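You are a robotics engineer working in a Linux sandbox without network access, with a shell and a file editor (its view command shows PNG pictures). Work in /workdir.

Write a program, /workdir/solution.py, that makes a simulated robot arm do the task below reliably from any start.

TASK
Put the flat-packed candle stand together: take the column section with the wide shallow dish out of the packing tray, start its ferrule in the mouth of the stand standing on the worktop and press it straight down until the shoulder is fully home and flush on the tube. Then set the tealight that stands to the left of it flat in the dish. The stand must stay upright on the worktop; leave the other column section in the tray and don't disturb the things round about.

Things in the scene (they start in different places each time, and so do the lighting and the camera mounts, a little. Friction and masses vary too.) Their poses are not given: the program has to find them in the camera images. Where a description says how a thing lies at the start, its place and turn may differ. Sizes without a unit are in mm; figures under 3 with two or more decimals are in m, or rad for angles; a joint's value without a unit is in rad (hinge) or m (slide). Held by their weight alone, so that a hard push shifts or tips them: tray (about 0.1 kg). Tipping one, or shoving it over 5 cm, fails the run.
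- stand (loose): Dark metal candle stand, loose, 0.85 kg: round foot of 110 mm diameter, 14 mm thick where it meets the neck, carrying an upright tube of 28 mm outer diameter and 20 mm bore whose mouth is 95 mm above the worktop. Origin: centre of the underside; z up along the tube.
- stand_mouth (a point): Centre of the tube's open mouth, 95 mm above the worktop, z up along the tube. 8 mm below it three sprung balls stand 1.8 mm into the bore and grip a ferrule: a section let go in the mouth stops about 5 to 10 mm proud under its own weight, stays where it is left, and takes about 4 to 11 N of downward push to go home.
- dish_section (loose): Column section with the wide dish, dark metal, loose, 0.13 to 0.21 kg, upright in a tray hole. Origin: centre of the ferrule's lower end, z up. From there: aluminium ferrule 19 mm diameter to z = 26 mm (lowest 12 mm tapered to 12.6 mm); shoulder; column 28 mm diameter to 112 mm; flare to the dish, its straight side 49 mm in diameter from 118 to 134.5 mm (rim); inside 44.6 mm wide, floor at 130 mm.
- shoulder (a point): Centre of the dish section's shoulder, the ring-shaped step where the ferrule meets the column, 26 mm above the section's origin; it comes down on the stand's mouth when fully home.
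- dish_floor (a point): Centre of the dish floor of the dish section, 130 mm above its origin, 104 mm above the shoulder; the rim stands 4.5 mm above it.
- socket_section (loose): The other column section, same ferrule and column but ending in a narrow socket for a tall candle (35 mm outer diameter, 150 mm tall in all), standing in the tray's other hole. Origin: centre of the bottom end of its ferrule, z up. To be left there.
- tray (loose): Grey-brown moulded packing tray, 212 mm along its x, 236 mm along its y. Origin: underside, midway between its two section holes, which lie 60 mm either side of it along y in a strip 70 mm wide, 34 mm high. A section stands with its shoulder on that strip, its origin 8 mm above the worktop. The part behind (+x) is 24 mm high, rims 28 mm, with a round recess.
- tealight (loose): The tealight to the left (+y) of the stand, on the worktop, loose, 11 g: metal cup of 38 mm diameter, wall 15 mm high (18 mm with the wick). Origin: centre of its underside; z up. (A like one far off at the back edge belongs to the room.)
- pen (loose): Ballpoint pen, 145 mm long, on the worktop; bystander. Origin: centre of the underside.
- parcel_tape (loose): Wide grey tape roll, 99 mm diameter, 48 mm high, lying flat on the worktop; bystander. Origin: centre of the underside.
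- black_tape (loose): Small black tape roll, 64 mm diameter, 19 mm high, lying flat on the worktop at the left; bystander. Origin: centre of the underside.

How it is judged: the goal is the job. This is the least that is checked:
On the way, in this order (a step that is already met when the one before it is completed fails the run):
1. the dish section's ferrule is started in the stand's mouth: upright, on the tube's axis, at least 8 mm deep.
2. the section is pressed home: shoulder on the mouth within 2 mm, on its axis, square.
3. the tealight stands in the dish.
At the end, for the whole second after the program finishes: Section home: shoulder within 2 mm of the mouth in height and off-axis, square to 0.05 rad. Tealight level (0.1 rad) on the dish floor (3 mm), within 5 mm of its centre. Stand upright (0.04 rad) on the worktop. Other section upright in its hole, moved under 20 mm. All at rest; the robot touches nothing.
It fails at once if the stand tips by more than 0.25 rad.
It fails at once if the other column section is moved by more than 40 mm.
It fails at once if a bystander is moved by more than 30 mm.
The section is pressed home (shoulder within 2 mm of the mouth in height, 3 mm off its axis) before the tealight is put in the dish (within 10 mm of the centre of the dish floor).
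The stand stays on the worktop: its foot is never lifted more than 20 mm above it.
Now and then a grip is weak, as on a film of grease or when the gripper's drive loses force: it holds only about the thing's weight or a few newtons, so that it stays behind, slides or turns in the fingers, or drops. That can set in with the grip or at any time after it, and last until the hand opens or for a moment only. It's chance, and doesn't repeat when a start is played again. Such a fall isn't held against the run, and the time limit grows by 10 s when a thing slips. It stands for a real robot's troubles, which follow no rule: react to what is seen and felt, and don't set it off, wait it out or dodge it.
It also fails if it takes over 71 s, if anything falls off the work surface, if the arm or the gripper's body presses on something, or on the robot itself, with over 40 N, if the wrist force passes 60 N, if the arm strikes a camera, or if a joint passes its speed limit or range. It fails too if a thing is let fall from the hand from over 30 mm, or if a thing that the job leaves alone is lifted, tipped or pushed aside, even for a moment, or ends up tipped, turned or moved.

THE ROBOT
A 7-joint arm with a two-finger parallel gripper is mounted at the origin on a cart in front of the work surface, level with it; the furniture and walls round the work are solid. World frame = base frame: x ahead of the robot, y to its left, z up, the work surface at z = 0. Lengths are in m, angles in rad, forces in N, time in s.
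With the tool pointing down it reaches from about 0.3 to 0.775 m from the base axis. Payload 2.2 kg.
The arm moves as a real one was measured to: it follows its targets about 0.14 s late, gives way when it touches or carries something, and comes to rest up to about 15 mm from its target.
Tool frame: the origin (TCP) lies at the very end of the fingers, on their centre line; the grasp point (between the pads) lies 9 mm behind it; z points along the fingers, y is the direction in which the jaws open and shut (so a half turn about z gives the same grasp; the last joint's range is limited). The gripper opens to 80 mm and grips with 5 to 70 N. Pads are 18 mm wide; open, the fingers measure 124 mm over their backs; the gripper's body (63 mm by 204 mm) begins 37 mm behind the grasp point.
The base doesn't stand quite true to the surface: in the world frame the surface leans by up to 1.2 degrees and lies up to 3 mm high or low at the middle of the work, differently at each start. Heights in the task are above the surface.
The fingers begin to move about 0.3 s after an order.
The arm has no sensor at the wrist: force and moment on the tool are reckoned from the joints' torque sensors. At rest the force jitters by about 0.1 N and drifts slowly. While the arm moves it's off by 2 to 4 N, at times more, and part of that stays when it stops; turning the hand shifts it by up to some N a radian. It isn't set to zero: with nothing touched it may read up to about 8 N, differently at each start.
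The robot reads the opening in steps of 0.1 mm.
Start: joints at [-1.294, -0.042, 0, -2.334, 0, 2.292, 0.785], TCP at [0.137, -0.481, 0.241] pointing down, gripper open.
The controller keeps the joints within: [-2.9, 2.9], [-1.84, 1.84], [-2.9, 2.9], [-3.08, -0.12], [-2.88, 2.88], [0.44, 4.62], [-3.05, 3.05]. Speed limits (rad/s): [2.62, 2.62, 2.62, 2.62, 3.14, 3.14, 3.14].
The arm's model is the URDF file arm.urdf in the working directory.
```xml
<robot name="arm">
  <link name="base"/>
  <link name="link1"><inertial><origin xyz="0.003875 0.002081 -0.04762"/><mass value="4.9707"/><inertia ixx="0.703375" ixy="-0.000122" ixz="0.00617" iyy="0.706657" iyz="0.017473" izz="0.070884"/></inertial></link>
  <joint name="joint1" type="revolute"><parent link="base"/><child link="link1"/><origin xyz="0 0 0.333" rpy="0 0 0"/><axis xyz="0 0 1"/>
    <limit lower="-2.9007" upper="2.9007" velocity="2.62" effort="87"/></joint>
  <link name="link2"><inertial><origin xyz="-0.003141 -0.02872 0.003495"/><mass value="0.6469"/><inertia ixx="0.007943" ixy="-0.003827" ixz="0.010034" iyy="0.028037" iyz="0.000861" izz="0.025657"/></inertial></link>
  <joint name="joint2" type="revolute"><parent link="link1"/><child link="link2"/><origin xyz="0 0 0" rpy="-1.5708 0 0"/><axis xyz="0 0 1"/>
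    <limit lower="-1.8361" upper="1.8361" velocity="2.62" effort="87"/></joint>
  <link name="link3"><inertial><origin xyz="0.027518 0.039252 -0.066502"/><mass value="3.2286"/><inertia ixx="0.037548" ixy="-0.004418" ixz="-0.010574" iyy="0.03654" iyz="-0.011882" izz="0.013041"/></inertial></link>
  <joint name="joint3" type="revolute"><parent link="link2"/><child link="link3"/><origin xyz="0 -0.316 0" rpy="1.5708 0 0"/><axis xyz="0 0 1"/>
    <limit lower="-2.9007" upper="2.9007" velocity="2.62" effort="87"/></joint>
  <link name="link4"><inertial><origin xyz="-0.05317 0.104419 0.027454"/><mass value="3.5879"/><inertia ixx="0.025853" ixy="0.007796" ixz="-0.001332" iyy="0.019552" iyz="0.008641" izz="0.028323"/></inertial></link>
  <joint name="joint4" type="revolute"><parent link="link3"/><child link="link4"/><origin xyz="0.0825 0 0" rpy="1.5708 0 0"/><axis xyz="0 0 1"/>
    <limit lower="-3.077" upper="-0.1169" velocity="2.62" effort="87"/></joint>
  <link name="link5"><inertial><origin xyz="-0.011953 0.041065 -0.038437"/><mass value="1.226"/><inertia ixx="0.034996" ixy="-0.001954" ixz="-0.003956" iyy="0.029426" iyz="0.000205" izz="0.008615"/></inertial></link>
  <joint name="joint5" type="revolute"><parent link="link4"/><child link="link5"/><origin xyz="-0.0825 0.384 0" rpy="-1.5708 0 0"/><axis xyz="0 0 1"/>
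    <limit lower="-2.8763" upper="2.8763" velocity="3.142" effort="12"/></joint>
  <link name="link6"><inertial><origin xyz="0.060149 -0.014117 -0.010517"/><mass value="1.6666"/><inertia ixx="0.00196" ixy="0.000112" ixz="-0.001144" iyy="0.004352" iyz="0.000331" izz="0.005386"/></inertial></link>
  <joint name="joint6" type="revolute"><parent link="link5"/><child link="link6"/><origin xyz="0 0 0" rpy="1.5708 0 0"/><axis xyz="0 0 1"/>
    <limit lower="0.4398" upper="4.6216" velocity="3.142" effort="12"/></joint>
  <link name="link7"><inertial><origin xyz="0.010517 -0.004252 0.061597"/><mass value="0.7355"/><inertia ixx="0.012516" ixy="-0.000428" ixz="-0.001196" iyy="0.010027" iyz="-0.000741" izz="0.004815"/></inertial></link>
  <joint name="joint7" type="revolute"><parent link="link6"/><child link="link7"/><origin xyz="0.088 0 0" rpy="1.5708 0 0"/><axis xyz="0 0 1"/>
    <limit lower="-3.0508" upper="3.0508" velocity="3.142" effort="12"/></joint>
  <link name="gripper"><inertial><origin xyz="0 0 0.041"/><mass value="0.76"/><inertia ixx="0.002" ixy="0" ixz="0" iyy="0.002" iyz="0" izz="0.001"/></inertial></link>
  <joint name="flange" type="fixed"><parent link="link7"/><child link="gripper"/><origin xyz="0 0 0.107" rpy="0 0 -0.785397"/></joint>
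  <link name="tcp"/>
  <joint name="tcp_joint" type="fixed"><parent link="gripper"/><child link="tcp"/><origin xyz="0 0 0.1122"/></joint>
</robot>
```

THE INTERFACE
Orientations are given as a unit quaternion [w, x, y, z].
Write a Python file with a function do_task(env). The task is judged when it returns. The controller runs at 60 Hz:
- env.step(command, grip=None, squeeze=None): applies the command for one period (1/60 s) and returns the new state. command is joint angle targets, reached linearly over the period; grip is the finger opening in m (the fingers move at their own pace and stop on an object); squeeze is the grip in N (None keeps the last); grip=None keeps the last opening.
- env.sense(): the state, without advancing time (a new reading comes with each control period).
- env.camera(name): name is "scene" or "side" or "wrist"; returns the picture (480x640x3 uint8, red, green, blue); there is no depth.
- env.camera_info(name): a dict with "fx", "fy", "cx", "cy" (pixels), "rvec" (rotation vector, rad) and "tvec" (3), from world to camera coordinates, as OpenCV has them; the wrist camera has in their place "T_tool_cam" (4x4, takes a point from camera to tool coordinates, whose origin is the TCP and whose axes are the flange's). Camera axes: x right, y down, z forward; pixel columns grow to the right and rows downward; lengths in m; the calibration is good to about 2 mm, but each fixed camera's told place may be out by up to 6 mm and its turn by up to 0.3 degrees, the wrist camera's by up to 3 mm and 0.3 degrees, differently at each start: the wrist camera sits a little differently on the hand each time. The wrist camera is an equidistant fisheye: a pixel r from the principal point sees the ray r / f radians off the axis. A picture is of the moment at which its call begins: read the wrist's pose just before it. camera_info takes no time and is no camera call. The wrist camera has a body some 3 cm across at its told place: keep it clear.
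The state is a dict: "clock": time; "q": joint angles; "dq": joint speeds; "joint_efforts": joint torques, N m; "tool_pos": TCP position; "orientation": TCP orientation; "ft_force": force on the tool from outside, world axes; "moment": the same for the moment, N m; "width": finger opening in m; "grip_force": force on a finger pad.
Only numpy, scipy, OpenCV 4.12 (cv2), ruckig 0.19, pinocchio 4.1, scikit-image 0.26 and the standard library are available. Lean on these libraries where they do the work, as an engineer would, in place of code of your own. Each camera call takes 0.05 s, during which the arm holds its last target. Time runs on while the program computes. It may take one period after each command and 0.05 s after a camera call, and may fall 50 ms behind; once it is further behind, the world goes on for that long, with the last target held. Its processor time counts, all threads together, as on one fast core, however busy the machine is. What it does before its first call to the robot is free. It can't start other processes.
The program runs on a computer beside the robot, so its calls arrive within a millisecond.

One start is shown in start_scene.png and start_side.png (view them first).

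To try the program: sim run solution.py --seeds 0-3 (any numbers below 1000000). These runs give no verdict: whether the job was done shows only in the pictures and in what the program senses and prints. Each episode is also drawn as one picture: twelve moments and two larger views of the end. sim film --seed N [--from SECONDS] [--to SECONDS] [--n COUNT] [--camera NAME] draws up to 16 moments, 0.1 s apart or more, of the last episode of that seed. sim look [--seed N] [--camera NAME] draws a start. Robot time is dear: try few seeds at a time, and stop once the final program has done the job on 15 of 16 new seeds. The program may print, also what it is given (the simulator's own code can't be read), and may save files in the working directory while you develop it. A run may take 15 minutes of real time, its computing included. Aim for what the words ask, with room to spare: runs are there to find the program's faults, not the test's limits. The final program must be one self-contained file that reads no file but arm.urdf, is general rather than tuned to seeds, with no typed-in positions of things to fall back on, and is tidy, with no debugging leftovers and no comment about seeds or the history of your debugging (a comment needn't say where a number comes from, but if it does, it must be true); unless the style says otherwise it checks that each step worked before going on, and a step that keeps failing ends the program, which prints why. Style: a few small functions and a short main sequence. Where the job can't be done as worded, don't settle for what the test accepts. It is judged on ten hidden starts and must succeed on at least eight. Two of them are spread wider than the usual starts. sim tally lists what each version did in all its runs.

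View /workdir/start_scene.png

View /workdir/start_side.png

```bash
cd /workdir; ls -la; sim --help; nproc; python3 --version
```

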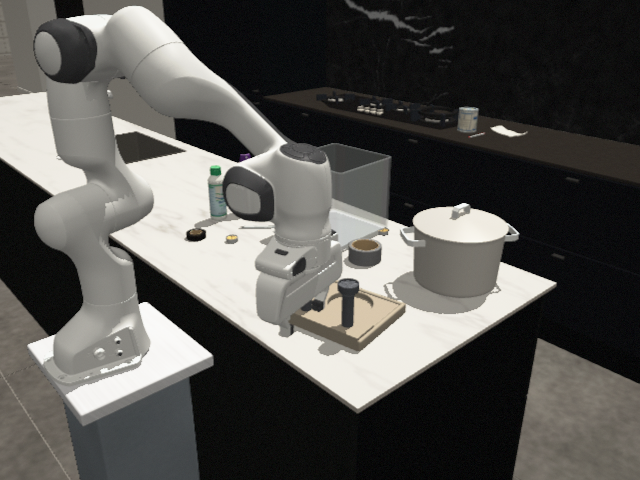

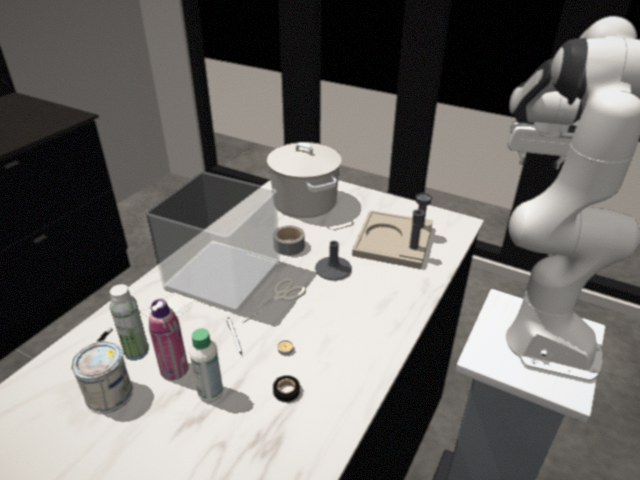

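```text
total 924
drwxr-xr-x  3 agent agent   4096 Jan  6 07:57 .
drwxr-xr-x 23 root  root    4096 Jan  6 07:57 ..
-rw-r--r--  1 agent agent   3568 Jan  1  1970 arm.urdf
drwxr-xr-x  2 agent agent   4096 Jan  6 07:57 pics
-rw-r--r--  1 agent agent 463136 Jan  1  1970 start_scene.png
-rw-r--r--  1 agent agent 459096 Jan  1  1970 start_side.png
usage: sim [-h] {run,look,film,tally} ...

positional arguments:
  {run,look,film,tally}

options:
  -h, --help            show this help message and exit
4
Python 3.13.15
```

```bash
cd /workdir; sim run --help; sim look --help; sim film --help; sim tally; ls pics; for s in 0 1 2 3 4 5; do sim look --seed $s --camera side; done; sim look --seed 0 --camera wrist
```

```text
usage: sim run [-h] [--seeds SEEDS] [--film] program

positional arguments:
  program

options:
  -h, --help     show this help message and exit
  --seeds SEEDS
  --film
usage: sim look [-h] [--seed SEED] [--camera CAMERA]

options:
  -h, --help       show this help message and exit
  --seed SEED
  --camera CAMERA
usage: sim film [-h] [--seed SEED] [--from START] [--to STOP] [--n N]
                [--camera CAMERA]

options:
  -h, --help       show this help message and exit
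  --seed SEED
  --from START
  --to STOP
  --n N
  --camera CAMERA
no runs yet
picture: /workdir/pics/look_1.png
picture: /workdir/pics/look_2.png
picture: /workdir/pics/look_3.png
picture: /workdir/pics/look_4.png
picture: /workdir/pics/look_5.png
picture: /workdir/pics/look_6.png
picture: /workdir/pics/look_7.png
```

```bash
cd /workdir; python3 -c "
import cv2,numpy as np
im=[cv2.imread(f'pics/look_{i}.png') for i in range(1,8)]
print([i.shape for i in im])
cv2.imwrite('m.png',np.vstack([np.hstack(im[0:2]),np.hstack(im[2:4]),np.hstack(im[4:6])]))"
```

View /workdir/m.png

View /workdir/pics/look_7.png

```text
[(480, 640, 3), (480, 640, 3), (480, 640, 3), (480, 640, 3), (480, 640, 3), (480, 640, 3), (480, 640, 3)]
```

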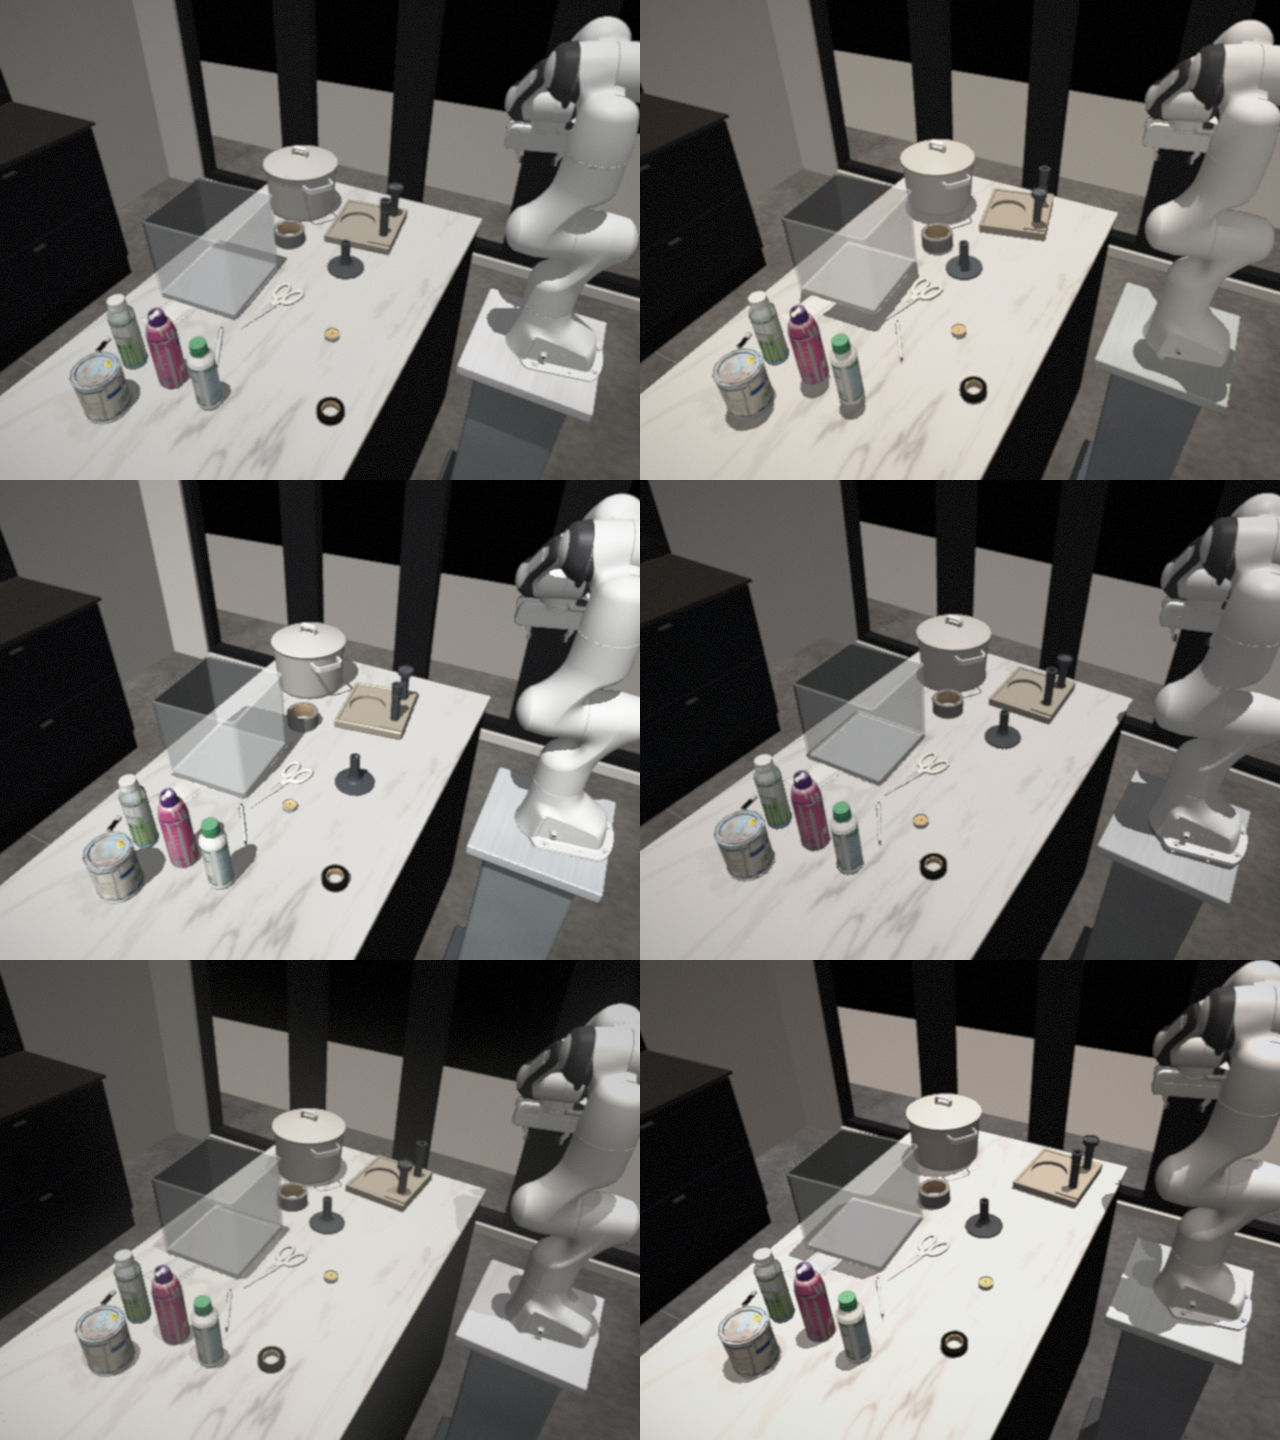

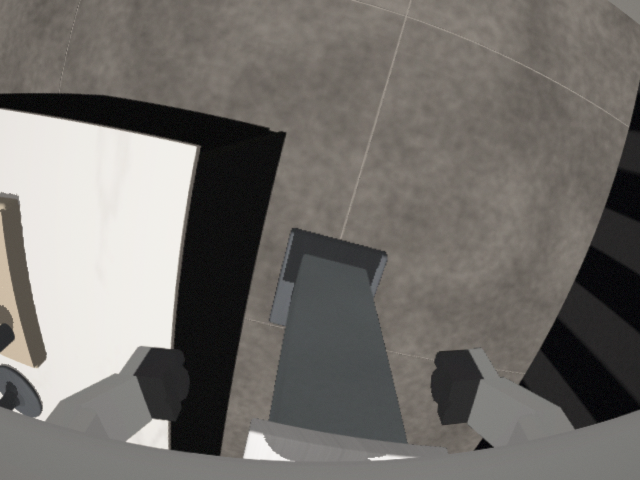

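```bash
cd /workdir; mkdir -p data; cat > probe1.py <<'E'
import numpy as np, pinocchio as pin, cv2, pickle, time, os
from scipy.spatial.transform import Rotation as Rot
M=pin.buildModelFromUrdf('arm.urdf'); D=M.createData(); F=M.getFrameId('tcp')
def fk(q):
    pin.framesForwardKinematics(M,D,q); return D.oMf[F].copy()
def ik(p,R,q):
    q=q.copy()
    for _ in range(50):
        T=fk(q); e=np.r_[p-T.translation,pin.log3(R@T.rotation.T)]
        J=pin.computeFrameJacobian(M,D,q,F,pin.LOCAL_WORLD_ALIGNED)
        Jp=np.linalg.pinv(J); n=np.zeros(7); n[2]=-q[2]
        q+=0.7*(Jp@e+(np.eye(7)-Jp@J)@n*0.3)
    return q
def down(y): return Rot.from_euler('z',y).as_matrix()@np.diag([1,-1,-1.])
def do_task(env):
    log=[];shots=[]
    s=env.sense(); q=np.array(s['q'])
    info={n:env.camera_info(n) for n in('scene','side','wrist')}
    print(info); print(s); print(fk(q))
    def shot(n):
        s=env.sense(); shots.append((n,s,env.camera(n)))
    shot('scene');shot('side')
    def go(p,y,T,hold=0.8):
        nonlocal q
        q1=ik(np.array(p),down(y),q)
        n=int(T*60)
        for i in range(1,n+1):
            t=i/n; c=q+(q1-q)*(10*t**3-15*t**4+6*t**5); log.append((c,env.step(c)))
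        q=q1
        for i in range(int(hold*60)): log.append((q,env.step(q)))
        s=env.sense(); print(p,np.round((np.array(s['tool_pos'])-p)*1000,1),np.round(q-s['q'],4),np.round(s['ft_force'],1))
        shot('wrist')
    go([.36,-.27,.30],0,2)
    go([.42,-.27,.24],0,1)
    go([.42,-.05,.30],0,1.5)
    go([.45,-.05,.20],0,1)
    go([.42,.2,.25],0,1.5)
    go([.45,.2,.12],0,1)
    shot('scene');shot('side')
    k=len(os.listdir('data'))
    pickle.dump((info,log,shots),open(f'data/p1_{k}.pkl','wb'))
E
sim run probe1.py --seeds 0-1
```

```text
seed 0: ran (14.66 s, 0.06 s of it while the program computed)
  peaks (forces smoothed over 0.04 s; joint_speed as a share of its limit): {'wrist_N': 1.42, 'joint_speed': 0.27}
  printed:
    {'scene': {'fx': 588.796139898874, 'fy': 588.796139898874, 'cx': 312.85022235122364, 'cy': 234.74821728497972, 'rvec': array([ 1.86862591, -0.73401773,  0.4297985 ]), 'tvec': array([-0.42356571,  0.27159084,  1.33251865])}, 'side': {'fx': 523.6352633768516, 'fy': 523.6352633768516, 'cx': 323.8700513086809, 'cy': 244.39800273921776, 'rvec': array([ 0.63178837, -2.53906117,  1.26549751]), 'tvec': array([0.52257499, 0.23739999, 1.30151851])}, 'wrist': {'fx': 371.64829954431775, 'fy': 371.64829954431775, 'cx': 327.80969411454953, 'cy': 243.37687101053646, 'T_tool_cam': array([[-6.43891793e-04, -9.40099065e-01, -3.40900767e-01,
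             7.38320994e-02],
           [ 9.99999524e-01, -8.55390935e-04,  4.70109625e-04,
             8.17733115e-03],
           [-7.33553045e-04, -3.40900302e-01,  9.40099168e-01,
            -9.21460457e-02],
           [ 0.00000000e+00,  0.00000000e+00,  0.00000000e+00,
             1.00000000e+00]])}}
    {'clock': 0.0, 'q': array([-1.29411780e+00, -4.09682052e-02,  1.69571836e-04, -2.33405066e+00,
           -2.40763027e-07,  2.29220754e+00,  7.85433726e-01]), 'dq': array([-2.53028172e-03, -9.49629991e-04, -2.17857554e-03, -9.23512025e-05,
            1.09567393e-03,  3.66188616e-03,  2.99347348e-04]), 'joint_efforts': array([ -1.44992142, -28.91491599,  -1.44963506,  23.57733395,
             0.32583943,   3.24993612,   0.07166005]), 'tool_pos': array([ 0.13664855, -0.48091422,  0.24087328]), 'orientation': array([-2.60840488e-04,  7.97900238e-01, -6.02789365e-01, -3.51206641e-04]), 'ft_force': array([ 1.86669553,  2.40646945, -3.95547892]), 'moment': array([ 0.41032411, -0.12777374,  0.11372256]), 'grip_force': 0.0, 'width': 0.08052}
      R =
         0.27329    -0.961932 -0.000238931
       -0.961931     -0.27329  0.000841663
     -0.00087492 -1.82358e-07           -1
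      p =  0.136652 -0.480913  0.240873
    
    [0.36, -0.27, 0.3] [ 7.1 -4.7 -6.4] [ 0.0071 -0.036  -0.0088 -0.0195  0.0007 -0.0126 -0.0138] [-4.1 -0.2 -5.8]
    [0.42, -0.27, 0.24] [-4.   1.5 -3.8] [ 0.0126  0.0013 -0.0109  0.0104  0.     -0.0003  0.0195] [-4.4  1.1 -4.8]
    [0.42, -0.05, 0.3] [ 7.1 -2.1 -5.5] [ 0.0104 -0.033  -0.0085 -0.0168  0.0011 -0.0109  0.0194] [-2.6 -0.1 -4.2]
    [0.45, -0.05, 0.2] [-3.4 -2.4 -5.3] [ 0.0168 -0.0093 -0.011   0.002   0.      0.0043  0.022 ] [-4.5 -0.3 -2.5]
    [0.42, 0.2, 0.25] [ 2.4  0.  -9.5] [ 0.0103 -0.022  -0.0086  0.0032  0.0004 -0.0248  0.0189] [-3.3 -0.1 -4.5]
    [0.45, 0.2, 0.12] [-4.   0.4 -4.5] [-0.003  -0.0062 -0.0009  0.0045  0.     -0.0005 -0.0069] [-3.8  0.4 -4.7]
seed 1: ran (14.77 s, 0.17 s of it while the program computed)
  peaks (forces smoothed over 0.04 s; joint_speed as a share of its limit): {'wrist_N': 1.39, 'joint_speed': 0.27}
  printed:
    {'scene': {'fx': 588.796139898874, 'fy': 588.796139898874, 'cx': 312.85022235122364, 'cy': 234.74821728497972, 'rvec': array([ 1.89638979, -0.72171852,  0.44241234]), 'tvec': array([-0.43725765,  0.27976559,  1.31192618])}, 'side': {'fx': 523.6352633768516, 'fy': 523.6352633768516, 'cx': 323.8700513086809, 'cy': 244.39800273921776, 'rvec': array([ 0.63591558, -2.57253869,  1.2718811 ]), 'tvec': array([0.51963518, 0.24013679, 1.32914637])}, 'wrist': {'fx': 371.64829954431775, 'fy': 371.64829954431775, 'cx': 327.80969411454953, 'cy': 243.37687101053646, 'T_tool_cam': array([[-6.43891793e-04, -9.40099065e-01, -3.40900767e-01,
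             7.38319548e-02],
           [ 9.99999524e-01, -8.55390935e-04,  4.70109625e-04,
             8.17720766e-03],
           [-7.33553045e-04, -3.40900302e-01,  9.40099168e-01,
            -9.21444343e-02],
           [ 0.00000000e+00,  0.00000000e+00,  0.00000000e+00,
             1.00000000e+00]])}}
    {'clock': 0.0, 'q': array([-1.29409645e+00, -4.09414357e-02,  1.04135094e-04, -2.33406847e+00,
            5.93412218e-06,  2.29226677e+00,  7.85390741e-01]), 'dq': array([-2.19436165e-03,  4.99937674e-05,  2.56949170e-03,  2.12507688e-03,
            1.63169600e-03,  1.78012367e-03,  9.07254902e-04]), 'joint_efforts': array([  0.82698845, -27.33540581,   0.84375366,  20.47559796,
             0.51244416,   2.11720867,  -0.04064782]), 'tool_pos': array([ 0.13662912, -0.48092306,  0.24085743]), 'orientation': array([-2.59360123e-04,  7.97898696e-01, -6.02791412e-01, -3.43145973e-04]), 'ft_force': array([ 0.03199417, -3.1364221 , -1.04269887]), 'moment': array([ 0.01244058, -0.01411568,  0.01118881]), 'grip_force': 0.0, 'width': 0.08052}
      R =
        0.273285    -0.961933 -0.000227851
       -0.961933    -0.273285  0.000829583
    -0.000860272 -7.53556e-06           -1
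      p =  0.136633 -0.480922  0.240857
    
    [0.36, -0.27, 0.3] [ 7.1 -4.7 -6.4] [ 0.0071 -0.036  -0.0088 -0.0195  0.0007 -0.0125 -0.0138] [ 0.8  0.1 -1.9]
    [0.42, -0.27, 0.24] [-4.   1.5 -3.8] [ 0.0126  0.0013 -0.0108  0.0105 -0.     -0.0003  0.0194] [-0.2  2.1 -2.2]
    [0.42, -0.05, 0.3] [ 7.1 -2.1 -5.5] [ 0.0103 -0.033  -0.0084 -0.0168  0.0011 -0.0109  0.0194] [ 2.1  0.9 -1. ]
    [0.45, -0.05, 0.2] [-3.4 -2.4 -5.3] [ 0.0168 -0.0093 -0.011   0.0019 -0.      0.0043  0.022 ] [0.6 0.9 0.4]
    [0.42, 0.2, 0.25] [ 2.4  0.  -9.5] [ 0.0103 -0.022  -0.0086  0.0032  0.0004 -0.0248  0.019 ] [ 2.7  0.7 -1.6]
    [0.45, 0.2, 0.12] [-4.   0.3 -4.5] [-0.003  -0.0061 -0.0009  0.0045  0.     -0.0006 -0.0069] [-0.2  1.2 -0.3]
seed 0 drawn, picture: /workdir/pics/film_2_0.png
seed 1 drawn, picture: /workdir/pics/film_2_1.png
2 run
```

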